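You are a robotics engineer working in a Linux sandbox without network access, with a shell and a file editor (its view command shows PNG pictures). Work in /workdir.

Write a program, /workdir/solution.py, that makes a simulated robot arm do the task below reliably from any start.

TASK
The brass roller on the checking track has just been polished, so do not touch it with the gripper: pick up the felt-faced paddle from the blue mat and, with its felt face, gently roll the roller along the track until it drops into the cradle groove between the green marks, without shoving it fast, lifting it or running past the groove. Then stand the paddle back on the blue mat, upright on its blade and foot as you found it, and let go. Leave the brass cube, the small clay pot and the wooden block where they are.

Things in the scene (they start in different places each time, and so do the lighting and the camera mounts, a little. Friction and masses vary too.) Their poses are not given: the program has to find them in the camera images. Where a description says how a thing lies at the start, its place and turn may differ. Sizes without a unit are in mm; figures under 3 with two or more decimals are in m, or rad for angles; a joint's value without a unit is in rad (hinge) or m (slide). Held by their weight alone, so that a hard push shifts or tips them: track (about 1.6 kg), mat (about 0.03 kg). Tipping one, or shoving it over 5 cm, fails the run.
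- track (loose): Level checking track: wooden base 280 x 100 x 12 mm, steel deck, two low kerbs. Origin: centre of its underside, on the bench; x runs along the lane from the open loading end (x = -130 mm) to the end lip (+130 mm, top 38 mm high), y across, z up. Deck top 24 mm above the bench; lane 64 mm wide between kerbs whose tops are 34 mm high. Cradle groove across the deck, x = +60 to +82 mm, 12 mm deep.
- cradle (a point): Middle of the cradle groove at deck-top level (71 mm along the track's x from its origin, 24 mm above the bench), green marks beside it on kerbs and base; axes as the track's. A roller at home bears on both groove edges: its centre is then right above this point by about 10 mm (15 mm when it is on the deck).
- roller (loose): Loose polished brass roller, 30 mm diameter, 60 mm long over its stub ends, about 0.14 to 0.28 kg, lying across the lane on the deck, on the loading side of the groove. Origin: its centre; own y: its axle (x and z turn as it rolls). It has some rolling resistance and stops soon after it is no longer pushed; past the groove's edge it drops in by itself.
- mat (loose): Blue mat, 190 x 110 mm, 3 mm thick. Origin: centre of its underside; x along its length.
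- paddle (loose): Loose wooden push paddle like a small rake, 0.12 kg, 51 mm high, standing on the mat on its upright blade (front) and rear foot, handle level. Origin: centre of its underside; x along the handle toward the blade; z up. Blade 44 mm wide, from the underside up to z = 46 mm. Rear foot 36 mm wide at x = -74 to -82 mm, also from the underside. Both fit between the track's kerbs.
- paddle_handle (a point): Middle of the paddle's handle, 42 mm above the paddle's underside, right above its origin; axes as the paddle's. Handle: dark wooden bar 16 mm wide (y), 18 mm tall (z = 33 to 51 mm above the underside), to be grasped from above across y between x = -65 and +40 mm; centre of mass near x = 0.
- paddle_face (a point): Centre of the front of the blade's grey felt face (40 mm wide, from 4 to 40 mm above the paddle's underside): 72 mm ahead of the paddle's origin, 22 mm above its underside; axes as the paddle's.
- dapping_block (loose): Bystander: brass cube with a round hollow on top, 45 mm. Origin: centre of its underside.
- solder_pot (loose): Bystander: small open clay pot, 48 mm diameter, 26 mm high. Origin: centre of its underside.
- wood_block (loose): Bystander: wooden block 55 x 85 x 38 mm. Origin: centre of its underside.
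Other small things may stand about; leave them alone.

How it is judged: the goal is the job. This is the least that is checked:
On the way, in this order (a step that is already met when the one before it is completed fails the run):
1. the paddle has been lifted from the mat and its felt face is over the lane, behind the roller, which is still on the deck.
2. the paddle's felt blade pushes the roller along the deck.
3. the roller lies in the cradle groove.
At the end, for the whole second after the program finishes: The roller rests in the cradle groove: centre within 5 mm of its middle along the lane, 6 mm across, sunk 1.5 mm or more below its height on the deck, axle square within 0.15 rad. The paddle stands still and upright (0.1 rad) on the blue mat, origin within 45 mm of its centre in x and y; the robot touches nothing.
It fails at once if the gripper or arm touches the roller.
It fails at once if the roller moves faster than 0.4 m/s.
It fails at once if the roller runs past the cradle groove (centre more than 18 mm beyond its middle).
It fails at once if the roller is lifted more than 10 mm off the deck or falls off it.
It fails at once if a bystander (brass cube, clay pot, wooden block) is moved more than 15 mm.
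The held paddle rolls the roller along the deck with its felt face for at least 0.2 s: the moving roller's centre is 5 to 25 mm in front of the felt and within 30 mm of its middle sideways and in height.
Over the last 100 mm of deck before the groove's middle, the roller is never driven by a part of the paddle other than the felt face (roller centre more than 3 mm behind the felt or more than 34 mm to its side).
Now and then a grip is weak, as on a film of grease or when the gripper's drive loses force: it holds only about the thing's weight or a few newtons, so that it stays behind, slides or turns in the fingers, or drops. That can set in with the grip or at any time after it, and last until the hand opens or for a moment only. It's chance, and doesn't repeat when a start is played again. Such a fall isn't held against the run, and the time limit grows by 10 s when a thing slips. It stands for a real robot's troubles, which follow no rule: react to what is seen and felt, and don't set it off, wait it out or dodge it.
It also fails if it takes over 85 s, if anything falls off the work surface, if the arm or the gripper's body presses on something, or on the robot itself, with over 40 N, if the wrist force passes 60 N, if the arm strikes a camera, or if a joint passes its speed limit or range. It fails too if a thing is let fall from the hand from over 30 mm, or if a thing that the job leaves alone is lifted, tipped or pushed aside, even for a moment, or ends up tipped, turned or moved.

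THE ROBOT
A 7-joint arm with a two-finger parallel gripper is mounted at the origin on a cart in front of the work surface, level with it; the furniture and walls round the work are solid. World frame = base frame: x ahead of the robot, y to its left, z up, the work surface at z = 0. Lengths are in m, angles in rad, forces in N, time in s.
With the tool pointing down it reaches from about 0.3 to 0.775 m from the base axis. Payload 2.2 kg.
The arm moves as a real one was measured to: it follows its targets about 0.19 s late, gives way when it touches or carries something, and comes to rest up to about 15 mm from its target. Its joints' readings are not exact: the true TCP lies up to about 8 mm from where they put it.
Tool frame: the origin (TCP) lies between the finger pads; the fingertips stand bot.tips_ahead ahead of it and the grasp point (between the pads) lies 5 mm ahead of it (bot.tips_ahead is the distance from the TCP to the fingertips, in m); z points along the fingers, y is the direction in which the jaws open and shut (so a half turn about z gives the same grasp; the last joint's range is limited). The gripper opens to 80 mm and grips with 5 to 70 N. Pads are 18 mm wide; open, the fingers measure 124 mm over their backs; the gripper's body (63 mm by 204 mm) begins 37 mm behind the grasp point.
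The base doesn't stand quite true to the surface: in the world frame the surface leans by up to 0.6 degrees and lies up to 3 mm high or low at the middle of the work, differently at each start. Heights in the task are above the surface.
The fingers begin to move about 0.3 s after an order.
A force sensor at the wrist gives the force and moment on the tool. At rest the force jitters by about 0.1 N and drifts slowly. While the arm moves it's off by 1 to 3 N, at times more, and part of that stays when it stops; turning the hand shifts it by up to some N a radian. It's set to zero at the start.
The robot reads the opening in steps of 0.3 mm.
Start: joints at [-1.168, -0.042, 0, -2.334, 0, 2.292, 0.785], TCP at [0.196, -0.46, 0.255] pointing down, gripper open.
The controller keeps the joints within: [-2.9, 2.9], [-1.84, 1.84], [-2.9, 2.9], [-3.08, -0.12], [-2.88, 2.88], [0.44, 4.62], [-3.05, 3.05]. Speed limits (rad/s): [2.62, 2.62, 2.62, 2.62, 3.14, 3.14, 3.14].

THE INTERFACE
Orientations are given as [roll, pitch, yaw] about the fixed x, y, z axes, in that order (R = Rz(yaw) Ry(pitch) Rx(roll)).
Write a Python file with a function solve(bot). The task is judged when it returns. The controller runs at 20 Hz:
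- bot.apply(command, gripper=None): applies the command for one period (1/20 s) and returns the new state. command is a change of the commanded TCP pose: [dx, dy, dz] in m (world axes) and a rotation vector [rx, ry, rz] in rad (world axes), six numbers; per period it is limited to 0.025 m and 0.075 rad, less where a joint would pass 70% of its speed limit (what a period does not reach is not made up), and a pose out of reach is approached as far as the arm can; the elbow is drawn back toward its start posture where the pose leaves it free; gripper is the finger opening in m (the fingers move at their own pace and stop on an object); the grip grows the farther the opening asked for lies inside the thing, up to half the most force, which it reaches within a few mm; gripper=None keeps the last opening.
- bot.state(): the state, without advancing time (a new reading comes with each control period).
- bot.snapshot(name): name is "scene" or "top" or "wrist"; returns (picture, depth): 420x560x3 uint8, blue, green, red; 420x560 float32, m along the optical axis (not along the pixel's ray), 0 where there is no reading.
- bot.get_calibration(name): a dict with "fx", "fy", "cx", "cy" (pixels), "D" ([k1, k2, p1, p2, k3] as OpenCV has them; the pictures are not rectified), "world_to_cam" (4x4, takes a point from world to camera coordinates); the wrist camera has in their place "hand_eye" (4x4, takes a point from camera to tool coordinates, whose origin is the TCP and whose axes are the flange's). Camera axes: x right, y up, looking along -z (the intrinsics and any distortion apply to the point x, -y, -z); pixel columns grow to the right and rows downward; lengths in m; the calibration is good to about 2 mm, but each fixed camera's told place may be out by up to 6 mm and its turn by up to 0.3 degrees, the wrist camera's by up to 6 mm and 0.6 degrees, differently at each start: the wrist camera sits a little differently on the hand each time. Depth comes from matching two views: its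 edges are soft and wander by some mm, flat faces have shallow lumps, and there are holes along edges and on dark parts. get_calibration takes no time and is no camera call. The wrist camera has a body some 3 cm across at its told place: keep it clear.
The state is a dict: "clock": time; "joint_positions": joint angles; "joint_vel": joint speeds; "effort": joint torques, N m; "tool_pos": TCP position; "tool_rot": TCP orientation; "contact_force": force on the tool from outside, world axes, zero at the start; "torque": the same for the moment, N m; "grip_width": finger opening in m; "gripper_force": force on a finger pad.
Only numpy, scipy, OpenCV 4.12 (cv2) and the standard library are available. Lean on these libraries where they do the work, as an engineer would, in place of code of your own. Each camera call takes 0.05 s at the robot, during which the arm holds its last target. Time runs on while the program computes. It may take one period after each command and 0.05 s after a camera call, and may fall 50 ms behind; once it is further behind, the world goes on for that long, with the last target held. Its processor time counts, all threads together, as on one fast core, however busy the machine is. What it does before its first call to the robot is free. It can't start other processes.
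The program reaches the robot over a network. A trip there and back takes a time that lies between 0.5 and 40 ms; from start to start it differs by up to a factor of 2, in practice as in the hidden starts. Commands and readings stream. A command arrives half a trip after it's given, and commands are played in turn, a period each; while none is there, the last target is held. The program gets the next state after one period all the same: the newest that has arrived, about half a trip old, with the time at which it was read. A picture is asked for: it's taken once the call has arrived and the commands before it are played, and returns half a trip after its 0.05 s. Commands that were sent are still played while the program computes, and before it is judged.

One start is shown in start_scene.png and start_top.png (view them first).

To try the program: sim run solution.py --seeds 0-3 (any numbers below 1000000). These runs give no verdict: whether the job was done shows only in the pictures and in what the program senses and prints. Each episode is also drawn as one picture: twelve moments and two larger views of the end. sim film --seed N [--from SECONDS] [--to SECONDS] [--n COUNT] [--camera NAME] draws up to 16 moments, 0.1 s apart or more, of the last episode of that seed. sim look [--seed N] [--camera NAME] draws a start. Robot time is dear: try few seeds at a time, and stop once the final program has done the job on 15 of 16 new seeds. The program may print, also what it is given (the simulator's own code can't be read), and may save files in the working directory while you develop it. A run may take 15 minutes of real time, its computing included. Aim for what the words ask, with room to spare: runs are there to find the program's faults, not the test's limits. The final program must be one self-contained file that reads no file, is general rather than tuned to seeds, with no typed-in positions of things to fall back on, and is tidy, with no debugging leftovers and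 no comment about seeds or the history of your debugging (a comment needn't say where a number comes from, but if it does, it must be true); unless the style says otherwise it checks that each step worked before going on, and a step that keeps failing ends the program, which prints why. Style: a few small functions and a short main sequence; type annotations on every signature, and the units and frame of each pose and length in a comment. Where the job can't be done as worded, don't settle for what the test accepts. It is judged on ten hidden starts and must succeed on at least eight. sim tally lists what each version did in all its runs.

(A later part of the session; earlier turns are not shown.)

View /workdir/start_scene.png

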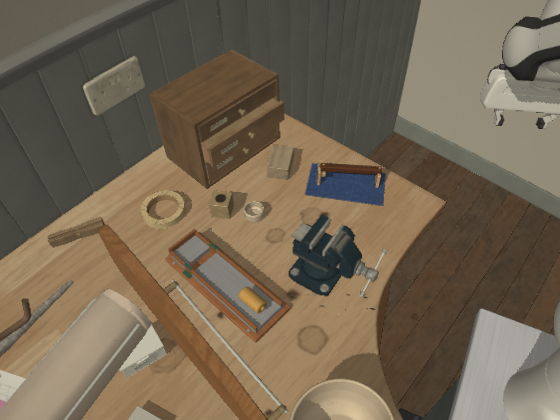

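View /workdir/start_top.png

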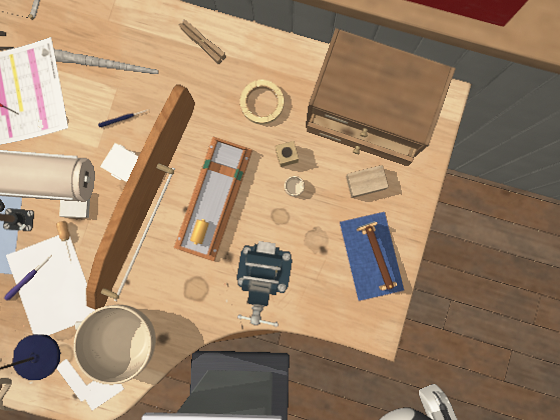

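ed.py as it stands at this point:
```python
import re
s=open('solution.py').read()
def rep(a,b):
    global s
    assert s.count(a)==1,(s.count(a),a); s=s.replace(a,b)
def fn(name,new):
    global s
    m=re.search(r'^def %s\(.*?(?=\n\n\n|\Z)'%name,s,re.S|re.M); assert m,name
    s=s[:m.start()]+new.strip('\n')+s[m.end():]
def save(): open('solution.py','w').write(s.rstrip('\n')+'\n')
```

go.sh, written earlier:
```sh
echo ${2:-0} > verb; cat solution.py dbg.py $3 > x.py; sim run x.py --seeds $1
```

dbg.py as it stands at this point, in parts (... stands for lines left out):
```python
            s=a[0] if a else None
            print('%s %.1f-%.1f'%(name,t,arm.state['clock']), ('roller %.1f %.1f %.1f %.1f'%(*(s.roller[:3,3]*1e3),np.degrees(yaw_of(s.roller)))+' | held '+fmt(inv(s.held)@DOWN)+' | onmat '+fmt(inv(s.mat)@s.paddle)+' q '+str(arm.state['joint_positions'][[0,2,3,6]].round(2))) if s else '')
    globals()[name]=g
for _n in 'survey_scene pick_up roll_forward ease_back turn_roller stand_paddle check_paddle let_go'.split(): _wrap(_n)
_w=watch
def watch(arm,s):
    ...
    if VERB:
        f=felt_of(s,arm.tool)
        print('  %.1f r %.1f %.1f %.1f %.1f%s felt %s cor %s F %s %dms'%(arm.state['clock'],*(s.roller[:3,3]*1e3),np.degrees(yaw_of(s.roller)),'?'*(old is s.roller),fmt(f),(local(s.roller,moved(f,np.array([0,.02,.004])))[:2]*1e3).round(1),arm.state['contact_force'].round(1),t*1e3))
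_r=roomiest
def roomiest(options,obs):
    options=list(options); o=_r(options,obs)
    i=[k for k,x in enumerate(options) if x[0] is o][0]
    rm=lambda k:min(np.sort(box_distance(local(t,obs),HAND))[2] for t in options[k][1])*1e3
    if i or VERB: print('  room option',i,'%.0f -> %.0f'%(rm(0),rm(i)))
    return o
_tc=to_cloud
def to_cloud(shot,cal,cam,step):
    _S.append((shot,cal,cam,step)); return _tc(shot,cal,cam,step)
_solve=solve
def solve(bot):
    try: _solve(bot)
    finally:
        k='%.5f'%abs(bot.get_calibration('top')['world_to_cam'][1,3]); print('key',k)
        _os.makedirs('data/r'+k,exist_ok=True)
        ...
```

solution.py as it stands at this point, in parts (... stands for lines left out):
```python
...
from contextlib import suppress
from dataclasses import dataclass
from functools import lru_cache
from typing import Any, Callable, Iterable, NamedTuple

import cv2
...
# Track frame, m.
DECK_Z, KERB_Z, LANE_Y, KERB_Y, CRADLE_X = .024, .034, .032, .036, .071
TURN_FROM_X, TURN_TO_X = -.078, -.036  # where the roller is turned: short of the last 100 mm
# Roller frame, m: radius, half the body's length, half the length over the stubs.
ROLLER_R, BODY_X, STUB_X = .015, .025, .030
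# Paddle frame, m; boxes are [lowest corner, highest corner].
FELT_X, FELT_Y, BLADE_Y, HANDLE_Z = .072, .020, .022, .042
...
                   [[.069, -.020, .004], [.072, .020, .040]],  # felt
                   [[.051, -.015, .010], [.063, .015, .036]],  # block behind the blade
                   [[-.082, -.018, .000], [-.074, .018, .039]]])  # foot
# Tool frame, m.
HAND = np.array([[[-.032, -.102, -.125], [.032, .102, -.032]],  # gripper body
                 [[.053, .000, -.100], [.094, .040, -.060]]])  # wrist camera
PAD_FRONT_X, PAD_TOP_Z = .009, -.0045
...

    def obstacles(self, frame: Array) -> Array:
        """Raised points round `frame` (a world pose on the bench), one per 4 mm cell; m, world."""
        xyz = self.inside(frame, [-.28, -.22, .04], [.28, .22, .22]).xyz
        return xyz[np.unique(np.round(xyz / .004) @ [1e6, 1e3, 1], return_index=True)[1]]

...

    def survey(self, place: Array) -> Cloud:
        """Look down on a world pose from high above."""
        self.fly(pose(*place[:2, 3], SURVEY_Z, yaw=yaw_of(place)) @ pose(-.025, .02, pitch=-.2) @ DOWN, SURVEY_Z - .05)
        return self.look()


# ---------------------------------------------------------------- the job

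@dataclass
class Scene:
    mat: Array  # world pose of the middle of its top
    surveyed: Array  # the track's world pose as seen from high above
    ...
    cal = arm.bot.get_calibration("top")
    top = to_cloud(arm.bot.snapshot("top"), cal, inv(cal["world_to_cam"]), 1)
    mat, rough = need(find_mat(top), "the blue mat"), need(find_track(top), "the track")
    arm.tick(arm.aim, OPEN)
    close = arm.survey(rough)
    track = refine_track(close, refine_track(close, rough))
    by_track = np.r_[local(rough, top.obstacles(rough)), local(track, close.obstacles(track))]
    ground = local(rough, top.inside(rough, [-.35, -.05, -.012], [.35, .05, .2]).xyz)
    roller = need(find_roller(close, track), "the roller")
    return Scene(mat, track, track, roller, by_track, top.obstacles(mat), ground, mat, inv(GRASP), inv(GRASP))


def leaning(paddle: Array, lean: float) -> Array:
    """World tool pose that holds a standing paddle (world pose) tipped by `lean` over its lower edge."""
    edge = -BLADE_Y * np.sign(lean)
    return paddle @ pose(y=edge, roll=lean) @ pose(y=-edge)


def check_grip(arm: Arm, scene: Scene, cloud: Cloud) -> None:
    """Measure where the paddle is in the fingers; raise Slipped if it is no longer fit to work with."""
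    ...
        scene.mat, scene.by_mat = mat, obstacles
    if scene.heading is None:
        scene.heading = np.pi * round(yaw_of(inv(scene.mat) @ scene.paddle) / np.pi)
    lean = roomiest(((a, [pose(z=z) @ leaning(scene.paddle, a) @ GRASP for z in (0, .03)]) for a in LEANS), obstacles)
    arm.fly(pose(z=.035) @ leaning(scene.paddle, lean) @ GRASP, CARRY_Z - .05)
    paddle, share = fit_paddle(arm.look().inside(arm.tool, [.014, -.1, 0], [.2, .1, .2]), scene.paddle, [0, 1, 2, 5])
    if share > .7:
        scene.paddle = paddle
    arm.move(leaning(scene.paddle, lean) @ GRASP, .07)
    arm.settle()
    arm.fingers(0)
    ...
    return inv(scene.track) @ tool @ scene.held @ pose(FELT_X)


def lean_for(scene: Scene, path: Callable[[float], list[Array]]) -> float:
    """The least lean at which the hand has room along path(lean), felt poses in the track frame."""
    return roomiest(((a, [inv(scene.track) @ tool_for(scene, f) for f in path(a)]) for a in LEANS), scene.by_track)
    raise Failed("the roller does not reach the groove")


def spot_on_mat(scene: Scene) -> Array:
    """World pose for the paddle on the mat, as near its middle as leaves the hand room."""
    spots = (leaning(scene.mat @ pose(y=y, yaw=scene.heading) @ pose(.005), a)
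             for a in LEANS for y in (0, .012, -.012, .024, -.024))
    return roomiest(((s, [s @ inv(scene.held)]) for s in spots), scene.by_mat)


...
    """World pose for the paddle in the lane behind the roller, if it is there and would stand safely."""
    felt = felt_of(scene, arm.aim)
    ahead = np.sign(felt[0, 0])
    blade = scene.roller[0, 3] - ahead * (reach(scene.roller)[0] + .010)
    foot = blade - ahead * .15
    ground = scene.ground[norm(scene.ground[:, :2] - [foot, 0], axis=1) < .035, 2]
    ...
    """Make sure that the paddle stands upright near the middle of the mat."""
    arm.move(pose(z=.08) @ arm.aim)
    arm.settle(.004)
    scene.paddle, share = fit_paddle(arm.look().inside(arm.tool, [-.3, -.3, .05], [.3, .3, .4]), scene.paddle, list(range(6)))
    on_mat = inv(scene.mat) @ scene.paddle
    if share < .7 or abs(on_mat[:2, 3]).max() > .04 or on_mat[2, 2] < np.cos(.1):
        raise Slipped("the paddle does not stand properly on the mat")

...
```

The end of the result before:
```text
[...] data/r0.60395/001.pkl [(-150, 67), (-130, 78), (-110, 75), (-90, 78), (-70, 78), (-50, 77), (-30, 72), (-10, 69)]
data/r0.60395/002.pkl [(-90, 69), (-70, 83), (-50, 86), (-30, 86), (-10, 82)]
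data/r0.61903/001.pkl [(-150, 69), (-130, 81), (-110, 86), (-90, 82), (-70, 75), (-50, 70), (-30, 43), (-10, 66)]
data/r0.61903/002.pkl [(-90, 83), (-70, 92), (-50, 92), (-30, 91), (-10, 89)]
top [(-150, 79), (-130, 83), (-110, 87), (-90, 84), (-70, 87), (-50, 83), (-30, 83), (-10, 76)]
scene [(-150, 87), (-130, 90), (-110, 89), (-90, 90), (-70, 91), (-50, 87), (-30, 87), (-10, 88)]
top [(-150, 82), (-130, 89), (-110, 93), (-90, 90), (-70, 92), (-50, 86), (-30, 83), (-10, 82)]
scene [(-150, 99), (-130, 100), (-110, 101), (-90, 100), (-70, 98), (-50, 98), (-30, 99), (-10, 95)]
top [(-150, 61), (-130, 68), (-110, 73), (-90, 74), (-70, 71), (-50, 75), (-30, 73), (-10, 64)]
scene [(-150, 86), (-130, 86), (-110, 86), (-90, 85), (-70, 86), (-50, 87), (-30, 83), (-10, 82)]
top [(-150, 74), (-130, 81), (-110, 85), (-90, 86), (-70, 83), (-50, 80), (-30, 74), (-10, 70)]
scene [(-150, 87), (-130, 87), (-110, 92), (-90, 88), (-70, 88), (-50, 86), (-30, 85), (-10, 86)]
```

```bash
cd /workdir; python3 - <<'E'
import ed; from ed import *
rep("# Tool frame, m.\n","""TAIL = np.array([[[-.082, -.008, .028], [.040, .008, .051]],  # handle and foot, with 5 mm to spare below
                 [[-.082, -.018, -.005], [-.074, .018, .039]]])
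# Tool frame, m.
""")
fn('roomiest','''
def roomiest(options: Iterable[Any], bodies: Callable[[Any], Iterable[tuple[Array, Array]]], obstacles: Array) -> Any:
    """The first option that keeps ROOM from the obstacle points, else the best that stays clear of them.

    bodies(option) gives the boxes that the option moves, each with a pose in the obstacles' frame.
    """
    best, most = None, 0.
    for option in options:
        room = np.inf
        for frame, boxes in bodies(option):
            p = local(frame, obstacles)
            p = p[(abs(p - boxes.mean((0, 1))) < np.ptp(boxes, axis=(0, 1))).all(1)]
            if len(p) > 2:  # two stray points are no obstacle
                room = min(room, np.partition(box_distance(p, boxes), 2)[2])
            if room <= most:
                break
        if room >= ROOM:
            return option
        if room > most:
            best, most = option, room
    if best is None:
        raise Failed("there is no room for the hand")
    return best
''')
rep("[-.28, -.22, .04], [.28, .22, .22]","[-.32, -.24, .04], [.28, .22, .22]")
rep("@ pose(-.025, .02, pitch=-.2)","@ pose(-.04, .02, pitch=-.2)")
rep('''    arm.tick(arm.aim, OPEN)
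    close = arm.survey(rough)
''','''    close = arm.survey(rough @ pose(-.02))
    arm.tick(arm.aim, OPEN)
''')
rep('''    ground = local(''','''    by_track = by_track[(abs(by_track) > [.15, .055, .075]).any(1)]  # less the track and the roller
    ground = local(''')
fn('leaning','''
def leaning(paddle: Array, lean: float) -> Array:
    """The world pose of a standing paddle when it is tipped sideways by `lean` over its lower edge."""
    edge = -BLADE_Y * np.sign(lean)
    return paddle @ pose(y=edge, roll=lean) @ pose(y=-edge)
''')
rep('''    lean = roomiest(((a, [pose(z=z) @ leaning(scene.paddle, a) @ GRASP for z in (0, .03)]) for a in LEANS), obstacles)
    arm.fly(pose(z=.035) @ leaning(scene.paddle, lean) @ GRASP, CARRY_Z - .05)
''','''    grasp = roomiest((pose(roll=lean) @ GRASP for lean in LEANS),  # paddle frame
                     lambda g: [(pose(z=z) @ scene.paddle @ g, HAND) for z in (0, .03)], obstacles)
    arm.fly(pose(z=.035) @ scene.paddle @ grasp, CARRY_Z - .05)
''')
rep("arm.move(leaning(scene.paddle, lean) @ GRASP, .07)","arm.move(scene.paddle @ grasp, .07)")
rep("return roomiest(((s, [s @ inv(scene.held)]) for s in spots), scene.by_mat)","return roomiest(spots, lambda spot: [(spot @ inv(scene.held), HAND)], scene.by_mat)")
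a=ed.s.index("def lean_for("); b=ed.s.index("def spot_on_mat(")
ed.s=ed.s[:a]+'''def attitudes(pitches: Iterable[float], yaws: Iterable[float], heading: float = 0) -> list[Attitude]:
    """The paddle attitudes to try for a stroke along `heading` (rad, track frame), the plainest first."""
    tilts = sorted(product(LEANS, pitches, yaws), key=lambda t: 1.5 * abs(t[0]) + t[1] + abs(t[2]))
    return [Attitude(lean, pitch, heading + yaw) for lean, pitch, yaw in tilts]


def with_room(scene: Scene, options: list[Attitude], path: Callable[[Attitude], list[Array]]) -> Attitude:
    """The attitude that leaves hand and paddle room along path(attitude), felt poses in the track frame."""
    def bodies(tilt: Attitude) -> Iterable[tuple[Array, Array]]:
        for felt in path(tilt):
            yield felt @ pose(-FELT_X), TAIL
            yield felt @ pose(-FELT_X) @ inv(scene.held), HAND

    return roomiest(options, bodies, scene.by_track)


def standoff(roller: Array, felt: Array) -> float:
    """How far ahead of a touching felt the roller's centre is, m; both poses in the track frame."""
    level = norm(felt[:2, 0])
    end_on = abs(felt[:3, 0] @ roller[:3, 0])
    side_on = np.sqrt(1 - min(end_on, 1) ** 2)
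    depth = max(BODY_X * end_on + ROLLER_R * side_on, STUB_X * end_on + STUB_R * side_on)
    return (depth - felt[2, 0] * (roller[2, 3] - felt[2, 3])) / level


def kerb_gaps(roller: Array) -> tuple[float, float]:
    """The roller's play to the left and to the right kerb, m; its pose is in the track frame."""
    play = LANE_Y - BODY_X * abs(roller[1, 0]) - (ROLLER_R - .001) * abs(roller[0, 0])
    return play - roller[1, 3], play + roller[1, 3]


def drawn_back(felt: Array, distance: float, height: float) -> Array:
    """A felt pose (track frame) taken back by `distance` m and up to `height` m, or by 4 mm at least."""
    x, y = -distance * felt[:2, 0] / norm(felt[:2, 0])
    return pose(x, y, max(height - felt[2, 3], .004)) @ felt


def lower_blade(arm: Arm, scene: Scene, start: Callable[[], Array]) -> None:
    """Glide down and forward to start(), a felt pose in the track frame, looking on the way."""
    here, near = felt_of(scene, arm.aim), drawn_back(start(), .007, CLEAR_Z)
    if norm(here[:3, 3] - near[:3, 3]) > .09 or here[:2, 0] @ near[:2, 0] < .5:
        scene.track = scene.surveyed
        carry(arm, scene, tool_for(scene, drawn_back(start(), .012, .072)))
        watch(arm, scene)
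    elif abs(here[2, 0] - near[2, 0]) > .1:  # cross over with the tail at the higher of its two heights
        place, turn = (here, near) if near[2, 0] < here[2, 0] else (near, here)
        arm.move(tool_for(scene, pose(*place[:3, 3] - turn[:3, 3]) @ turn), .08)
    arm.move(tool_for(scene, drawn_back(start(), .007, CLEAR_Z)), .08)
    arm.settle(.003)
    watch(arm, scene)
    arm.move(tool_for(scene, start()), .05)
    arm.settle(.002)


def stroke(arm: Arm, scene: Scene, next_felt: Callable[[Array], Array | None], ticks: int) -> None:
    """Look and move by turns, `ticks` periods at a time, then draw the blade back and up.

    next_felt takes the felt's pose and gives its next target (both in the track frame), or None when done.
    """
    for _ in range(60):
        watch(arm, scene)
        target = next_felt(felt_of(scene, arm.tool))
        if target is None:
            break
        arm.follow(tool_for(scene, target), np.arange(1, ticks + 1) / ticks)
    felt = felt_of(scene, arm.aim)
    ahead = (scene.roller - felt)[:2, 3] @ felt[:2, 0] / norm(felt[:2, 0])
    arm.move(tool_for(scene, drawn_back(felt, standoff(scene.roller, felt) + .011 - ahead, CLEAR_Z + .002)), .06)
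    arm.settle(.004)
    watch(arm, scene)


def in_lane(x: float, y: float, tilt: Attitude) -> Array:
    """Felt pose in the track frame with the blade between the kerbs, just clear of the deck."""
    return pose(x, y, DECK_Z + .0055 + BLADE_Y * abs(tilt.lean), *tilt)


def roll_forward(arm: Arm, scene: Scene) -> None:
    """Roll the roller on with the flat of the felt: into the groove, or if too askew, to the right kerb."""
    def behind(roller: Array, tilt: Attitude) -> float:
        return roller[0, 3] - standoff(roller, in_lane(0, 0, tilt))

    home = pose(CRADLE_X - .002, 0, DECK_Z + ROLLER_R, yaw=np.pi / 2)
    tilt = with_room(scene, attitudes(np.arange(.07, .8, .08), [0]), lambda t: [
        in_lane(x, 0, t) for x in np.linspace(behind(scene.roller, t) - .02, behind(home, t), 12)])
    last = behind(home, tilt)

    def next_felt(felt: Array) -> Array | None:
        aim, askew = felt_of(scene, arm.aim)[0, 3], yaw_of(scene.roller) < ROLLABLE - .1
        if sunk(scene.roller) or felt[0, 3] > last - .001 or askew and kerb_gaps(scene.roller)[1] < .003:
            return None
        gently = felt[0, 3] < behind(scene.roller, tilt) - .002 or askew or aim > last - .024
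        return in_lane(min(aim + (.004 if gently else .009), last), 0, tilt)

    lower_blade(arm, scene, lambda: in_lane(behind(scene.roller, tilt) - .009, 0, tilt))
    stroke(arm, scene, next_felt, 4)


def ease_back(arm: Arm, scene: Scene) -> None:
    """With the paddle turned round, slide the roller end first toward the loading end and the right kerb."""
    def before(tilt: Attitude) -> float:
        return scene.roller[0, 3] + standoff(scene.roller, in_lane(0, 0, tilt))

    tilt = with_room(scene, attitudes([.2, .3], [0, -.12], np.pi), lambda t: [
        in_lane(x, .003, t) for x in np.linspace(before(t) + .02, TURN_FROM_X + STUB_X, 4)])

    def next_felt(felt: Array) -> Array | None:
        (x, y), to_go = felt_of(scene, arm.aim)[:2, 3], scene.roller[0, 3] - TURN_FROM_X
        if to_go < .004 or x < TURN_FROM_X + .012:
            return None
        if felt[0, 3] > before(tilt) + .003:
            return in_lane(x - .005, y, tilt)
        sideways = np.clip(.5 * (-.010 - scene.roller[1, 3]), -.003, .003)  # the felt's friction takes the stub along
        return in_lane(x - np.clip(to_go / 4, .004, .009), np.clip(y + sideways, -.007, .007), tilt)

    lower_blade(arm, scene, lambda: in_lane(before(tilt) + .009, .003, tilt))
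    stroke(arm, scene, next_felt, 4)


def turn_roller(arm: Arm, scene: Scene) -> None:
    """Turn the roller to the left by pushing its rear end face, right of the stub, with the felt's edge."""
    beside = -.0115  # where the felt's left edge bears: y, m, roller frame

    def edge_at(roller: Array, x: float, y: float, tilt: Attitude) -> Array:
        """Felt pose (track frame), over the right kerb, with its left edge at x, y (m, roller frame)."""
        height = KERB_Z + .003 + max(tilt.lean, 0) * .03
        return pose(*moved(roller, np.array([x, y, 0]))[:2], height, *tilt) @ pose(y=-FELT_Y)

    def next_felt(felt: Array) -> Array | None:
        along, across, _ = local(scene.roller, moved(felt, np.array([0, FELT_Y, .004])))
        gap = -BODY_X - along
        touching = gap < .001 or gap < .006 and yaw_of(scene.roller) > first_yaw + .04
        roller = scene.roller @ pose(-gap * touching)  # the blade hides the last few mm of the roller
        turned, missed = yaw_of(roller) > ROLLABLE + .06, gap < -.004 and across < -ROLLER_R
        if turned or missed or roller[0, 3] > TURN_TO_X or kerb_gaps(roller)[0] < .0005:
            return None
        if touching:  # the rear end swings to the right as the roller turns
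            return edge_at(roller, .0035 - BODY_X, beside - .0025, tilt)
        return edge_at(roller, along + .005, beside, tilt)

    done = pose(scene.roller[0, 3] + .02, yaw=ROLLABLE)
    tilt = with_room(scene, attitudes([.05, .15], [0, .1, .2, .3]), lambda t: [
        pose(-back) @ edge_at(r, -BODY_X, beside, t) for r in (scene.roller, done) for back in (0, .028)])
    lower_blade(arm, scene, lambda: pose(-.010) @ edge_at(scene.roller, -BODY_X, beside, tilt))
    first_yaw = yaw_of(scene.roller)
    stroke(arm, scene, next_felt, 3)


def nudge_across(arm: Arm, scene: Scene) -> None:
    """Seat a roller that lies in the groove with a stub on a kerb, by pushing that end with the felt."""
    side = np.sign(scene.roller[1, 3])

    def beside(y: float, tilt: Attitude) -> Array:
        """Felt pose (track frame) that touches the top of the end face when the roller's centre is at y, m."""
        return pose(CRADLE_X, y + side * BODY_X, DECK_Z + .026, *tilt) @ pose(z=-.014)

    def next_felt(felt: Array) -> Array | None:
        y = (felt_of(scene, arm.aim) @ pose(z=.014))[1, 3] - side * BODY_X
        if seated(scene.roller) or side * y < -.002:
            return None
        return beside(y - side * .002, tilt)

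    first = scene.roller[1, 3] + side * .006
    tilt = with_room(scene, attitudes([.6, .75, .9, 1.1], [0], -side * np.pi / 2),
                     lambda t: [beside(y, t) for y in (first + side * .012, 0)])
    lower_blade(arm, scene, lambda: beside(first, tilt))
    stroke(arm, scene, next_felt, 4)


def sunk(roller: Array) -> bool:
    """Whether the roller (pose in the track frame) has dropped into the groove."""
    return bool(roller[2, 3] < DECK_Z + ROLLER_R - .0015 and abs(roller[0, 3] - CRADLE_X) < .006)


def seated(roller: Array) -> bool:
    """Whether it lies square and fully down, which it can only with both stubs between the kerbs."""
    return sunk(roller) and roller[2, 3] < DECK_Z + .0105 and abs(yaw_of(roller) - np.pi / 2) < .07


def bring_roller_home(arm: Arm, scene: Scene) -> None:
    """Choose stroke after stroke by how the roller lies, until it is seated in the groove."""
    for _ in range(9):
        roller, yaw = scene.roller, yaw_of(scene.roller)
        if seated(roller):
            return
        if sunk(roller):
            nudge_across(arm, scene)
        elif yaw > ROLLABLE - .05:
            roll_forward(arm, scene)
        elif roller[0, 3] + .036 * (ROLLABLE + .06 - yaw) > TURN_TO_X:
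            ease_back(arm, scene)
        elif yaw > .35 and kerb_gaps(roller)[0] < .004:
            roll_forward(arm, scene)
        else:
            turn_roller(arm, scene)
    raise Failed("the roller does not settle in the groove")


'''+ed.s[b:]
rep('''@dataclass
class Scene''','''class Attitude(NamedTuple):
    """The paddle's roll, nose-down pitch and yaw in the track frame, rad."""
    lean: float
    pitch: float
    yaw: float


@dataclass
class Scene''')
rep("from typing","from itertools import product\nfrom typing")
rep("""# Roller frame, m: radius, half the body's length, half the length over the stubs.
ROLLER_R, BODY_X, STUB_X = .015, .025, .030""","""CLEAR_Z = .045  # the blade's underside when it crosses over the kerbs
# Roller frame, m: radius and half the length, of the body and over the stubs.
ROLLER_R, BODY_X, STUB_R, STUB_X = .015, .025, .005, .030""")
rep("(reach(scene.roller)[0] + .010)","(standoff(scene.roller, felt) + .010)")
rep('''    scene.paddle, share = fit_paddle(arm.look().inside(arm.tool, [-.3, -.3, .05], [.3, .3, .4]), scene.paddle, list(range(6)))
    on_mat = inv(scene.mat) @ scene.paddle
''','''    cloud = arm.look().inside(arm.tool, [-.3, -.3, .05], [.3, .3, .4])
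    scene.paddle, share = fit_paddle(cloud, scene.paddle, list(range(6)))
    on_mat = inv(scene.mat) @ scene.paddle
''')
save()
s=open('dbg.py').read()
a=s.index('_r=roomiest'); b=s.index('_tc=')
s=s[:a]+'''_r=roomiest
def roomiest(options,bodies,obs):
    options=list(options); t=_t.process_time(); o=_r(options,bodies,obs); t=_t.process_time()-t
    i=[k for k,x in enumerate(options) if x is o][0]
    if i or VERB:
        rm=lambda k:min(np.sort(box_distance(local(t,obs),b))[2] for t,b in bodies(options[k]))*1e3
        print('  room option',i,np.round(o,2) if isinstance(o,tuple) else '','-> %.0f'%rm(i),'%dms'%(t*1e3))
    return o
_tk=Arm.tick; _F=[0,0]
def _tick(self,*a,**k):
    _tk(self,*a,**k); f=norm(self.state['contact_force'])
    if f>4.5 and self.state['clock']>_F[0]+1: _F[0]=self.state['clock']; print('  FORCE %.1f'%_F[0],self.state['contact_force'].round(1))
Arm.tick=_tick
'''+s[b:]
s=s.replace("turn_roller stand","turn_roller nudge_across stand")
open('dbg.py','w').write(s)
E
bash go.sh 12 1; bash go.sh 14 1
```

```text
seed 12: ran (33.06 s, 0.33 s of it while the program computed)
  peaks (forces smoothed over 0.04 s; joint_speed as a share of its limit): {'wrist_N': 2.53, 'joint_speed': 0.38}
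  printed:
    survey_scene 0.0-3.6 
      room option 3  -> 17 3ms
    pick_up 3.6-10.8 roller -47.0 -0.5 38.5 89.7 | held 2.2 0.1 49.2 -0.0 -8.3 0.0 | onmat -2.4 -5.9 11.9 8.7 -3.5 -1.7 q [-0.68  0.16 -2.31 -0.23]
      room option 51 [0.08 0.63 0.  ] -> 18 184ms
      14.9 r -47.0 -0.5 38.5 89.7? felt -95.0 4.4 73.3 5.0 38.1 -0.6 cor [24.2 44.4] F [-0.4 -0.  -1.4] 32ms
      16.2 r -48.1 -1.3 39.3 90.4 felt -88.2 -1.5 43.9 4.6 36.2 -0.0 cor [19.7 36.6] F [-0.  -0.1 -0.8] 33ms
      17.0 r -49.4 -1.7 38.6 90.0 felt -82.5 -0.8 30.8 4.3 36.1 -0.2 cor [20.5 29.8] F [-0.  -0.5 -1.2] 35ms
      17.3 r -48.7 -1.6 38.5 90.3 felt -79.3 0.4 30.5 4.5 36.3 0.0 cor [21.8 27.3] F [-0.4  0.2 -1.1] 31ms
      17.6 r -49.1 -1.9 37.9 90.4 felt -75.0 -0.0 31.0 3.8 36.5 -0.4 cor [21.7 22.4] F [-0.3 -0.1 -1.2] 40ms
      17.9 r -49.0 -1.6 38.2 89.2 felt -71.9 -0.1 31.2 5.2 36.1 0.5 cor [20.8 19.9] F [-0.3 -0.2 -0.4] 31ms
      18.2 r -45.4 -1.8 38.5 90.1 felt -67.2 -0.7 33.1 5.1 35.3 0.4 cor [20.7 18.6] F [-0.1 -0.2  0.1] 52ms
      18.5 r -33.3 -1.9 38.3 90.1 felt -56.6 2.6 32.2 5.0 34.9 0.2 cor [24.2 20.1] F [ 0.1  0.1 -1.7] 33ms
      18.8 r -23.7 -1.7 38.9 89.5 felt -47.8 2.1 29.2 5.7 35.4 0.6 cor [23.2 21. ] F [ 0.1  0.4 -0.9] 43ms
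      19.1 r -16.3 -1.5 38.5 89.7 felt -38.8 1.2 29.4 5.2 36.3 0.6 cor [22.2 19.3] F [-0.9 -0.2 -0.4] 39ms
      19.4 r -9.1 -1.7 39.0 89.4 felt -30.4 0.9 31.9 5.0 36.1 0.6 cor [22.  18.4] F [ 0.3 -0.4 -0.5] 33ms
      19.7 r -0.3 -1.9 38.8 89.8 felt -22.4 0.4 31.8 4.9 36.1 0.5 cor [21.8 19. ] F [-0.2  0.  -0.7] 32ms
      20.0 r 8.4 -1.7 38.7 90.6 felt -12.9 0.5 31.4 4.5 36.2 0.1 cor [22.  17.8] F [ 0.2  0.2 -0.8] 43ms
      20.3 r 18.3 -1.6 38.4 90.0 felt -4.1 0.8 31.0 4.3 36.5 -0.1 cor [22.1 19.1] F [ 0.4 -0.3 -0.2] 41ms
      20.6 r 26.1 -1.7 38.6 90.1 felt 4.9 0.6 31.2 4.5 36.1 -0.1 cor [21.9 17.9] F [-0.   0.  -0.6] 45ms
      20.9 r 35.7 -1.7 38.6 89.7 felt 13.1 0.3 32.1 4.3 35.7 -0.3 cor [21.5 19.4] F [-0.3  0.1 -1. ] 74ms
      21.2 r 43.4 -1.3 38.7 90.3 felt 20.8 0.8 32.8 4.6 35.9 0.4 cor [21.9 19.3] F [-0.5 -0.1 -0.6] 37ms
      21.5 r 52.2 -1.3 38.6 90.2 felt 28.9 0.3 32.3 4.4 36.4 0.1 cor [21.4 20. ] F [-0.1  0.1 -1. ] 44ms
      21.8 r 59.9 -1.5 38.5 90.1 felt 34.4 0.8 30.1 4.8 36.0 0.2 cor [21.9 22.2] F [-0.2 -0.3 -0.7] 38ms
      22.1 r 69.0 -0.7 33.6 90.8 felt 36.1 1.1 31.1 4.6 36.1 0.3 cor [21.9 29.4] F [-0.4  0.4 -1.3] 30ms
      23.4 r 67.9 -0.5 33.6 90.6 felt 39.6 1.6 47.6 4.4 36.5 0.3 cor [22.1 25. ] F [-0.5  0.1 -1.1] 34ms
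    roll_forward 10.8-23.4 roller 67.9 -0.5 33.6 90.6 | held 3.9 0.0 48.7 -0.0 -8.8 -0.0 | onmat 83.2 315.9 84.0 2.9 35.0 -21.9 q [-0.04  0.09 -1.8   1.09]
      room option 9  -> 18 3ms
    stand_paddle 23.4-30.9 roller 67.9 -0.5 33.6 90.6 | held 3.9 -0.3 48.5 -0.0 -9.1 -0.0 | onmat 5.0 -24.1 1.8 4.6 0.0 0.0 q [-0.65  0.12 -2.25 -0.05]
    check_paddle 30.9-31.7 roller 67.9 -0.5 33.6 90.6 | held 3.9 -0.3 48.5 -0.0 -9.1 -0.0 | onmat 4.6 -32.2 1.7 -1.2 -0.2 -0.6 q [-0.66  0.11 -2.28  0.01]
    Done: the roller is in the cradle and the paddle stands on the mat.
    key 0.60395
seed 12 drawn, picture: /workdir/pics/film_53_12.png
1 run
seed 14: ran (85.85 s, 0.79 s of it while the program computed)
  peaks (forces smoothed over 0.04 s; joint_speed as a share of its limit): {'wrist_N': 2.67, 'joint_speed': 0.46}
  printed:
    survey_scene 0.0-3.6 
      room option 0  -> 21 0ms
    pick_up 3.6-11.1 roller 21.7 -1.9 38.5 8.3 | held 3.7 -0.6 48.4 -0.0 -11.0 0.0 | onmat 4.1 16.3 11.3 -0.1 -1.1 -0.0 q [-0.72  0.06 -2.22  0.28]
      room option 35 [-0.32  0.3   3.02] -> 4 63ms
      17.3 r 19.0 -2.7 38.5 9.1 felt 72.0 4.9 75.0 -19.6 16.3 173.2 cor [ 48.8 -20.5] F [-0.3  0.4 -1. ] 27ms
      18.6 r 19.4 -1.4 38.7 6.1 felt 64.4 0.9 46.2 -18.2 16.9 173.2 cor [ 41.1 -22.3] F [-0.1  0.5 -1.3] 29ms
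      20.2 r 10.4 -1.8 38.7 7.3 felt 53.7 2.8 33.5 -18.4 17.3 173.1 cor [ 39.3 -20.7] F [ 0.1  0.2 -1.1] 35ms
      20.4 r 10.2 -1.8 38.7 7.0 felt 52.2 2.8 35.4 -18.5 17.3 173.1 cor [ 38.1 -20.3] F [ 0.3  0.3 -1.4] 25ms
      20.7 r 10.1 -2.0 38.7 7.7 felt 46.7 2.8 36.6 -18.3 17.2 173.1 cor [ 32.6 -19.9] F [ 0.3  0.6 -1.2] 36ms
      21.0 r 7.9 -2.2 38.6 7.5 felt 41.1 2.6 36.6 -18.3 17.2 173.1 cor [ 29.2 -19.3] F [ 0.2  0.5 -1.7] 40ms
      21.3 r 3.2 -2.0 38.7 6.5 felt 36.3 2.4 36.4 -18.3 17.4 173.1 cor [ 29.4 -19.3] F [ 0.3  0.5 -1.1] 41ms
      21.6 r -5.6 -2.5 38.7 4.8 felt 27.4 0.2 35.8 -18.0 17.3 173.2 cor [ 29.7 -20.1] F [ 0.8  0.5 -2.1] 27ms
      21.9 r -14.8 -3.6 38.7 -0.7 felt 18.0 -5.0 36.2 -18.0 17.0 173.3 cor [ 31.4 -21.2] F [ 1.1  0.5 -1.7] 28ms
      22.1 r -23.4 -5.0 38.7 -3.6 felt 9.1 -8.7 36.4 -18.2 17.2 173.1 cor [ 32.3 -21.9] F [ 0.6  0.1 -1.5] 42ms
      22.4 r -33.1 -4.2 38.6 -2.8 felt -0.3 -7.4 36.5 -18.3 17.2 173.1 cor [ 32.3 -21.9] F [ 0.1  0.6 -1.3] 25ms
      22.7 r -41.9 -4.0 38.6 -2.4 felt -9.0 -6.7 36.6 -18.3 17.3 173.7 cor [ 32.4 -21.6] F [ 1.   0.1 -1.1] 39ms
      23.0 r -50.4 -3.5 38.7 -3.8 felt -17.7 -7.4 36.5 -18.2 17.1 173.7 cor [ 32.8 -22. ] F [ 0.7  1.2 -1.1] 37ms
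      23.3 r -59.0 -2.6 38.7 -5.0 felt -26.3 -7.5 36.2 -18.3 17.3 173.2 cor [ 33.1 -22.3] F [ 0.1  0.1 -1.4] 41ms
      23.6 r -65.7 -1.8 38.6 -5.8 felt -33.0 -6.7 36.6 -18.4 17.2 173.0 cor [ 33.3 -21.8] F [ 1.   0.2 -1.1] 31ms
      23.8 r -69.6 -1.5 38.6 -6.1 felt -37.2 -6.7 37.0 -18.4 17.1 173.1 cor [ 33.2 -22. ] F [ 0.2  0.3 -1.2] 30ms
      24.1 r -72.9 -1.2 38.6 -7.3 felt -40.7 -7.1 36.8 -18.4 17.1 173.1 cor [ 33.6 -21.9] F [ 0.5  0.2 -1.3] 31ms
      24.4 r -77.3 -0.7 38.6 -7.9 felt -45.2 -7.0 36.3 -18.4 17.1 173.0 cor [ 33.8 -22. ] F [ 0.1  0.3 -0.7] 35ms
      25.2 r -77.0 -0.7 38.5 -9.2 felt -36.1 -8.4 47.0 -18.4 18.5 173.0 cor [ 43.2 -21.3] F [ 0.2  0.2 -1.5] 34ms
    ease_back 11.1-25.2 roller -77.0 -0.7 38.5 -9.2 | held 3.3 -0.3 48.5 -0.0 -10.8 0.0 | onmat 23.3 441.9 64.9 -17.2 19.2 -170.4 q [-0.29  0.31 -2.18 -2.62]
      room option 13 [-0.08  0.3   3.02] -> 13 63ms
      26.4 r -76.3 -0.9 38.6 -9.8 felt -27.3 -0.9 46.5 -4.9 17.1 173.1 cor [ 48.6 -11.9] F [ 0.5  0.2 -1.2] 36ms
      27.7 r -77.0 -1.4 38.7 -9.0 felt -32.1 -0.3 29.5 -4.4 16.9 173.0 cor [ 44.1 -12.2] F [ 0.1  0.3 -1.4] 28ms
      28.6 r -78.0 -1.6 38.5 -8.2 felt -29.8 0.1 45.5 -4.7 18.2 173.0 cor [ 47.1 -11.7] F [-0.  -0.  -1.4] 29ms
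    ease_back 25.2-28.6 roller -78.0 -1.6 38.5 -8.2 | held 3.3 -0.4 48.5 -0.0 -11.0 -0.0 | onmat 26.4 453.7 63.3 -3.4 19.0 -170.4 q [ 0.06  0.01 -2.14 -2.16]
      room option 10 [-0.08  0.15  0.  ] -> 13 43ms
      34.6 r -71.1 0.2 38.3 -9.1 felt -125.4 -34.9 74.5 -5.4 8.9 -0.2 cor [-50.9 -23.1] F [ 0.3 -0.2 -0.9] 37ms
      35.5 r -72.9 0.6 38.5 -8.1 felt -114.7 -28.0 45.0 -4.8 8.6 -0.1 cor [-39.9 -14. ] F [ 0.4  0.1 -1.2] 26ms
      36.3 r -72.9 0.4 38.6 -8.8 felt -109.9 -27.1 38.4 -4.4 8.5 -0.2 cor [-35.  -12.8] F [ 0.3  0.3 -1.1] 29ms
      36.5 r -72.4 0.5 38.7 -8.5 felt -108.1 -26.6 37.0 -4.5 8.3 -0.1 cor [-33.9 -12. ] F [ 0.   0.3 -1.3] 36ms
      36.8 r -71.7 0.4 38.5 -8.5 felt -102.6 -25.6 38.9 -4.6 8.3 -0.1 cor [-29.3 -10.2] F [ 0.1 -0.1 -1.3] 26ms
      37.0 r -70.9 0.2 38.6 -8.3 felt -100.1 -25.5 39.3 -4.6 8.0 -0.1 cor [-27.7  -9.5] F [-0.6  0.5 -1.6] 24ms
      37.2 r -68.7 0.7 38.7 -4.5 felt -97.0 -26.7 39.0 -4.5 7.8 -0.2 cor [-27.3  -9.4] F [-0.3 -0.2 -1.4] 30ms
      37.5 r -65.3 1.7 38.6 -0.3 felt -93.8 -27.4 38.7 -4.3 7.8 0.0 cor [-28.   -8.9] F [-0.   0.6 -0.9] 24ms
      37.7 r -63.6 1.0 38.6 3.0 felt -91.9 -30.1 38.1 -4.2 8.3 0.0 cor [-28.4  -9.3] F [ 0.3  0.4 -1. ] 39ms
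      37.9 r -60.7 1.5 38.6 7.4 felt -88.9 -32.0 38.7 -4.6 8.6 0.0 cor [-29.3  -9.5] F [ 0.7 -0.3 -0.9] 39ms
      38.1 r -60.1 1.5 38.6 9.7 felt -86.8 -34.0 38.8 -4.6 8.5 0.0 cor [-28.5 -10.6] F [ 0.2  0.2 -0.7] 36ms
      38.4 r -59.8 1.7 38.6 13.8 felt -84.3 -35.7 38.7 -4.6 8.7 -0.0 cor [-27.6 -10.9] F [-0.3 -0.1 -1.3] 33ms
      38.6 r -57.5 2.5 38.5 17.3 felt -81.6 -36.4 38.6 -4.5 8.5 0.0 cor [-28.2 -10.7] F [ 0.1  0.3 -1.5] 26ms
      38.9 r -56.6 2.8 38.5 20.5 felt -79.3 -37.6 38.8 -4.7 8.6 -0.0 cor [-28. -11.] F [-0.1  0.2 -1. ] 39ms
      39.1 r -54.4 4.1 38.7 24.8 felt -76.5 -38.1 38.8 -4.6 8.6 -0.0 cor [-29.  -10.8] F [ 0.3 -0.6 -1.4] 41ms
      39.3 r -52.8 5.0 38.7 27.7 felt -74.0 -38.7 38.4 -4.4 8.6 0.0 cor [-29.3 -11.1] F [-0. -0. -1.] 30ms
      39.5 r -51.7 6.1 38.7 31.7 felt -71.0 -39.2 38.5 -4.4 8.5 0.0 cor [-29.3 -11.3] F [ 0.1 -0.4 -0.8] 34ms
      39.8 r -51.1 6.9 38.6 35.3 felt -68.7 -39.3 38.7 -4.6 8.6 0.0 cor [-29.1 -11.2] F [ 0.  -0.2 -1. ] 44ms
      40.0 r -54.0 4.9 38.7 39.4 felt -65.7 -38.8 38.8 -4.6 8.5 -0.0 cor [-23.7 -10.9] F [ 0.1  0.2 -1.1] 31ms
      41.1 r -53.3 4.4 38.4 40.6 felt -93.1 -39.6 44.5 -4.8 9.4 0.4 cor [-45.5   7.7] F [-0.4  0.  -1.3] 27ms
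    turn_roller 28.6-41.1 roller -53.3 4.4 38.4 40.6 | held 3.4 -0.4 48.4 -0.0 -11.0 -0.0 | onmat -165.7 366.5 50.7 -5.1 7.9 17.1 q [ 0.08 -0.02 -2.68  1.15]
      room option 0 [0.   0.07 0.  ] -> 14 19ms
      42.5 r -52.8 3.5 38.2 40.0 felt -100.8 -4.5 47.1 -0.1 4.1 -0.3 cor [-28.8  39.8] F [ 0.2 -0.1 -1.2] 39ms
      43.4 r -52.9 4.1 38.4 42.1 felt -91.4 0.1 28.7 -0.2 3.8 0.1 cor [-17.7  37.6] F [ 0.4  0.  -2.1] 27ms
      43.7 r -52.5 4.0 38.5 41.7 felt -89.1 0.5 27.8 -0.1 3.8 -0.2 cor [-16.1  36.5] F [ 0.3  0.1 -2. ] 30ms
      44.0 r -52.6 3.8 38.5 41.8 felt -84.7 0.1 30.2 0.2 3.6 -0.7 cor [-12.7  33.3] F [-0.3  0.  -1.8] 25ms
      44.2 r -52.2 4.0 38.6 42.0 felt -81.3 1.7 30.9 0.3 3.5 -0.3 cor [-9.5 32.4] F [-0.3  0.1 -0.7] 31ms
      44.5 r -49.0 0.4 38.6 42.1 felt -77.7 1.7 30.3 0.2 3.2 -0.0 cor [-6.8 34.9] F [-0.1 -0.  -1.2] 46ms
      44.8 r -44.9 -4.0 38.5 42.3 felt -73.7 0.4 29.6 0.2 3.5 -0.0 cor [-4.7 37.2] F [-0.3 -0.5 -1.1] 29ms
      45.8 r -44.7 -5.7 38.4 41.8 felt -83.8 0.2 46.8 0.3 4.1 -0.0 cor [-11.7  45.1] F [ 0.2  0.5 -0.6] 35ms
    roll_forward 41.1-45.8 roller -44.7 -5.7 38.4 41.8 | held 3.6 -0.7 48.5 -0.0 -10.9 -0.0 | onmat -169.5 409.2 46.0 -0.1 2.8 16.8 q [ 0.17 -0.03 -2.71  1.12]
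      room option 21 [-0.24  0.3   3.14] -> 13 79ms
      51.7 r -50.7 -2.7 38.5 38.4 felt -4.4 6.0 73.2 -14.6 16.3 -179.8 cor [ 29.4 -38.1] F [-0.6  0.2 -1.7] 30ms
      52.9 r -49.9 -2.8 38.6 39.7 felt -5.5 2.9 44.8 -14.1 17.1 179.7 cor [ 24.9 -39.8] F [-0.3 -0.1 -1.3] 28ms
      54.4 r -48.8 -3.2 38.7 40.0 felt -7.0 2.8 32.3 -13.8 17.4 -179.8 cor [ 23.  -38.2] F [-0.   0.1 -1. ] 36ms
      54.7 r -47.8 -3.2 38.7 40.8 felt -7.0 2.5 32.4 -13.8 17.3 -179.8 cor [ 21.5 -38. ] F [ 0.7  0.3 -2.1] 30ms
      55.0 r -48.4 -3.6 38.6 41.1 felt -12.6 2.3 33.6 -13.5 17.3 -179.7 cor [ 17.7 -34.7] F [ 0.1  0.6 -1.3] 39ms
      55.3 r -49.1 -4.1 38.6 41.5 felt -18.4 2.2 34.8 -13.6 17.1 -179.6 cor [ 13.9 -31.2] F [-0.1 -0.1 -2. ] 30ms
      55.6 r -55.2 1.0 38.7 41.3 felt -23.9 1.1 34.9 -13.6 17.1 -179.8 cor [ 10.3 -36. ] F [ 0.1  0.1 -1.1] 26ms
      55.8 r -61.3 5.5 38.6 39.6 felt -30.2 -1.6 34.4 -13.4 17.2 -180.0 cor [  6.6 -41.1] F [ 0.4  0.7 -1.6] 31ms
      56.1 r -67.0 5.9 38.5 36.8 felt -36.2 -4.0 35.1 -13.3 17.3 179.9 cor [  6.7 -42.8] F [ 0.3  0.5 -1.1] 26ms
      56.4 r -71.5 6.7 38.6 33.5 felt -40.3 -7.3 35.3 -13.5 17.2 -179.9 cor [  7.2 -46. ] F [ 0.8 -0.  -1.1] 30ms
      56.7 r -75.3 7.4 38.5 31.0 felt -44.1 -7.8 35.0 -13.6 17.1 -179.8 cor [  8.7 -46.6] F [ 0.2 -0.  -1.1] 34ms
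      57.6 r -75.7 9.1 38.4 26.8 felt -33.8 -6.0 47.2 -13.8 18.4 -180.0 cor [ 21.6 -50.7] F [ 0.5  0.3 -0.9] 28ms
    ease_back 45.8-57.6 roller -75.7 9.1 38.4 26.8 | held 3.3 -0.4 48.4 -0.0 -11.0 0.0 | onmat 21.9 454.2 65.1 -12.7 19.0 -162.9 q [-0.15  0.19 -2.14 -2.61]
      room option 0 [0.   0.07 0.  ] -> 14 23ms
      63.7 r -70.5 6.3 38.3 25.3 felt -125.4 -5.6 72.1 -0.5 4.0 -0.2 cor [-45.9  30.6] F [ 0.2 -0.5 -0. ] 38ms
      64.6 r -72.7 7.2 38.5 28.6 felt -117.4 -2.0 45.7 -0.2 4.0 -0.1 cor [-33.8  30.7] F [ 0.2 -0.9 -0.8] 30ms
      65.5 r -73.6 7.3 38.5 29.6 felt -111.9 0.1 28.6 -0.1 4.0 0.0 cor [-26.8  30. ] F [ 0.2 -0.5 -1.4] 27ms
      65.8 r -73.1 7.0 38.6 27.9 felt -109.9 1.2 27.3 -0.2 3.9 0.1 cor [-25.7  29.6] F [-0.1  0.3 -0.8] 29ms
      66.1 r -72.7 7.1 38.4 28.5 felt -105.5 0.5 29.4 -0.0 3.7 -0.5 cor [-22.   27.2] F [ 0.1 -0.2 -1.6] 27ms
      66.4 r -72.5 7.2 38.6 28.0 felt -101.6 0.1 30.8 0.2 3.7 -0.2 cor [-19.3  24.8] F [ 0.1  0.1 -1.5] 42ms
      66.7 r -69.2 2.3 38.6 27.9 felt -98.1 0.8 30.5 0.4 3.6 -0.0 cor [-16.6  29.7] F [-0.1  0.1 -1. ] 32ms
      67.0 r -63.8 -7.8 38.5 27.5 felt -93.3 1.4 30.0 0.9 3.8 0.0 cor [-12.5  39.3] F [ 0.4  0.1 -1. ] 30ms
      68.0 r -64.2 -8.8 38.4 26.5 felt -103.4 1.0 46.5 0.3 4.0 0.1 cor [-21.5  44.1] F [-0.2  0.2 -1.1] 28ms
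    roll_forward 57.6-68.0 roller -64.2 -8.8 38.4 26.5 | held 3.3 -0.3 48.5 -0.0 -11.0 0.0 | onmat -188.7 405.0 45.5 -0.0 2.8 16.8 q [ 0.09  0.05 -2.76  1.19]
      room option 10 [-0.08  0.15  0.  ] -> 12 35ms
      69.5 r -62.3 -8.4 38.5 24.8 felt -99.1 -46.1 46.9 -4.1 8.4 0.1 cor [-40.4  -0.6] F [-0.1  0.3 -1.2] 37ms
      70.4 r -62.3 -9.7 38.5 25.5 felt -91.2 -52.1 39.1 -4.8 9.0 0.2 cor [-35.3  -7.6] F [-0.1  0.1 -1.7] 29ms
      70.6 r -61.7 -9.8 38.5 25.2 felt -89.2 -52.5 37.7 -4.8 9.0 0.2 cor [-34.2  -8.8] F [ 0.  -0.5 -0.4] 41ms
      70.8 r -60.9 -9.2 38.5 25.6 felt -84.6 -53.4 38.9 -4.9 8.9 0.1 cor [-31.4 -11.5] F [ 0.  -0.2 -1.3] 42ms
      71.1 r -60.6 -8.9 38.7 25.5 felt -82.8 -53.2 39.1 -5.0 8.6 0.0 cor [-30.1 -12.3] F [-0.2 -0.3 -1.2] 28ms
      71.3 r -60.1 -8.8 38.5 25.9 felt -79.6 -53.1 39.0 -4.9 8.5 0.1 cor [-27.8 -13.3] F [ 0.  -0.2 -1.6] 42ms
      71.5 r -59.8 -8.5 38.6 25.9 felt -77.1 -53.0 38.9 -5.1 8.3 0.0 cor [-25.9 -14.3] F [-0.3 -0.6 -1.5] 44ms
      71.8 r -59.5 -7.4 38.7 28.4 felt -74.7 -52.0 38.7 -4.9 8.4 -0.2 cor [-24.6 -14.4] F [-0.  -0.5 -1.1] 41ms
      72.0 r -60.5 -6.2 38.7 31.4 felt -72.9 -50.3 38.5 -4.6 8.5 -0.2 cor [-22.6 -14.2] F [-0.3 -0.5 -1.3] 35ms
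      72.2 r -59.0 -3.7 38.6 35.0 felt -70.4 -48.4 38.7 -4.4 8.3 -0.1 cor [-23.1 -13.7] F [-0.2 -0.4 -0.6] 28ms
      72.5 r -58.3 -2.4 38.7 37.2 felt -68.3 -47.5 38.7 -4.5 8.1 -0.0 cor [-22.7 -14. ] F [-0.1 -0.6 -1.5] 44ms
      72.7 r -57.0 -0.7 38.7 39.9 felt -66.2 -46.6 38.6 -4.4 8.3 -0.0 cor [-23.2 -14. ] F [-0.7 -0.4 -1.2] 39ms
      72.9 r -55.9 1.7 38.7 43.3 felt -64.5 -45.3 38.9 -4.6 8.5 0.0 cor [-24.3 -13.7] F [-0.5 -0.5 -0.8] 33ms
      73.2 r -55.3 3.7 38.7 45.9 felt -62.7 -42.8 38.5 -4.5 8.6 0.1 cor [-23.8 -13.2] F [-0.4 -0.3 -0.9] 41ms
      74.3 r -55.0 4.0 38.5 45.3 felt -94.4 -41.3 46.1 -4.4 9.2 0.1 cor [-45.2  10. ] F [ 0.7  0.4 -0.7] 40ms
    turn_roller 68.0-74.3 roller -55.0 4.0 38.5 45.3 | held 3.5 -0.2 48.5 -0.0 -10.9 0.0 | onmat -166.4 364.6 52.3 -4.8 8.0 16.8 q [ 0.11 -0.05 -2.68  1.12]
      room option 0 [0.   0.07 0.  ] -> 14 27ms
      75.6 r -54.4 3.2 38.2 44.2 felt -101.5 -5.2 46.7 -0.5 4.3 -0.6 cor [-25.3  40.8] F [ 0.4  0.1 -1.2] 29ms
      76.6 r -54.2 3.3 38.5 45.3 felt -92.7 1.3 28.7 0.1 4.2 0.0 cor [-14.1  39.7] F [ 0.2 -0.2 -1.4] 42ms
      76.9 r -54.2 3.5 38.6 45.5 felt -90.7 0.3 28.4 0.1 3.9 0.0 cor [-13.4  37.6] F [-0.3  0.2 -1.3] 30ms
      77.2 r -54.1 3.4 38.5 46.1 felt -86.8 0.3 30.2 0.2 3.8 0.0 cor [-10.3  35.1] F [-0.4 -0.1 -1.6] 26ms
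      77.4 r -54.0 3.5 38.6 45.5 felt -82.5 1.0 30.8 0.2 3.5 0.0 cor [-7.3 32.4] F [ 0.2 -0.2 -1. ] 28ms
      77.7 r -49.9 -0.5 38.6 46.5 felt -78.2 1.0 30.0 0.2 3.3 0.0 cor [-3.7 35.1] F [ 0.2 -0.5 -1.2] 39ms
      78.0 r -46.7 -4.7 38.5 45.8 felt -74.6 1.0 29.6 0.2 3.5 0.0 cor [-1.  37.8] F [ 0.1 -0.1 -1.2] 37ms
      79.0 r -47.0 -5.3 38.4 47.1 felt -84.7 0.4 46.9 0.2 4.1 -0.0 cor [-6.6 44.9] F [ 0.1 -0.2 -1. ] 37ms
    roll_forward 74.3-79.0 roller -47.0 -5.3 38.4 47.1 | held 3.5 -0.3 48.5 -0.0 -10.9 0.0 | onmat -170.6 409.3 45.9 -0.2 2.7 16.8 q [ 0.18 -0.04 -2.71  1.13]
      room option 12 [-0.16  0.05  0.  ] -> 15 43ms
      80.5 r -46.3 -5.8 38.6 45.8 felt -73.2 -49.7 45.8 -9.0 2.7 0.0 cor [-35.6   2.8] F [-0.2 -0.3 -1.1] 29ms
      81.2 r -46.1 -5.8 38.7 45.5 felt -66.0 -52.8 41.2 -9.8 2.8 0.0 cor [-32.9  -4.5] F [-0.1 -0.7 -1.5] 25ms
      81.4 r -45.2 -5.7 38.6 45.6 felt -63.9 -52.8 39.5 -9.8 3.0 -0.1 cor [-32.2  -5.4] F [ 0.2 -0.8 -1. ] 31ms
      81.7 r -45.0 -5.3 38.7 46.1 felt -57.2 -54.1 40.8 -9.4 2.4 -0.5 cor [-28.7 -11.1] F [ 0.  -0.1 -2. ] 34ms
      81.9 r -47.1 -6.6 38.6 46.8 felt -55.7 -53.7 40.4 -9.4 2.6 -0.3 cor [-25.3 -12.1] F [-0.2 -0.4 -1.3] 35ms
      82.1 r -45.1 -3.6 38.6 48.7 felt -52.9 -49.7 40.3 -9.1 2.7 -0.1 cor [-24.4 -11.2] F [ 0.   0.2 -1.5] 27ms
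      82.4 r -44.2 -3.8 38.6 49.8 felt -50.9 -50.7 40.0 -9.0 2.8 -0.0 cor [-24.6 -12. ] F [ 0.1 -0.6 -1.6] 28ms
      82.6 r -43.2 -1.4 38.7 53.9 felt -48.2 -48.6 40.2 -9.0 2.7 0.0 cor [-24.5 -11.8] F [-0.4 -0.3 -1.3] 41ms
      82.8 r -42.5 -0.8 38.7 55.5 felt -46.7 -48.0 40.1 -9.1 2.8 -0.0 cor [-24.4 -11.7] F [-0.2 -0.3 -1.5] 37ms
      83.1 r -41.3 0.7 38.6 55.6 felt -46.0 -47.0 40.5 -9.3 2.8 -2.6 cor [-24.6 -12.3] F [ 0.2 -0.7 -1.4] 30ms
      83.3 r -41.3 1.5 38.7 58.1 felt -44.6 -46.1 40.4 -9.3 2.8 -2.2 cor [-24.4 -12.3] F [ 0.  -0.6 -1.3] 27ms
      84.5 r -39.1 -0.3 38.5 56.4 felt -77.7 -46.1 45.5 -9.2 3.5 -0.1 cor [-42.5  18. ] F [ 0.1  0.1 -0.6] 36ms
    turn_roller 79.0-84.5 roller -39.1 -0.3 38.5 56.4 | held 3.4 -0.4 48.4 -0.0 -11.0 0.0 | onmat -146.9 364.2 44.1 -9.4 2.2 19.7 q [ 0.26 -0.24 -2.67  1.4 ]
    Stopped: the roller does not settle in the groove.
    key 0.62429
seed 14 drawn, picture: /workdir/pics/film_54_14.png
1 run
```

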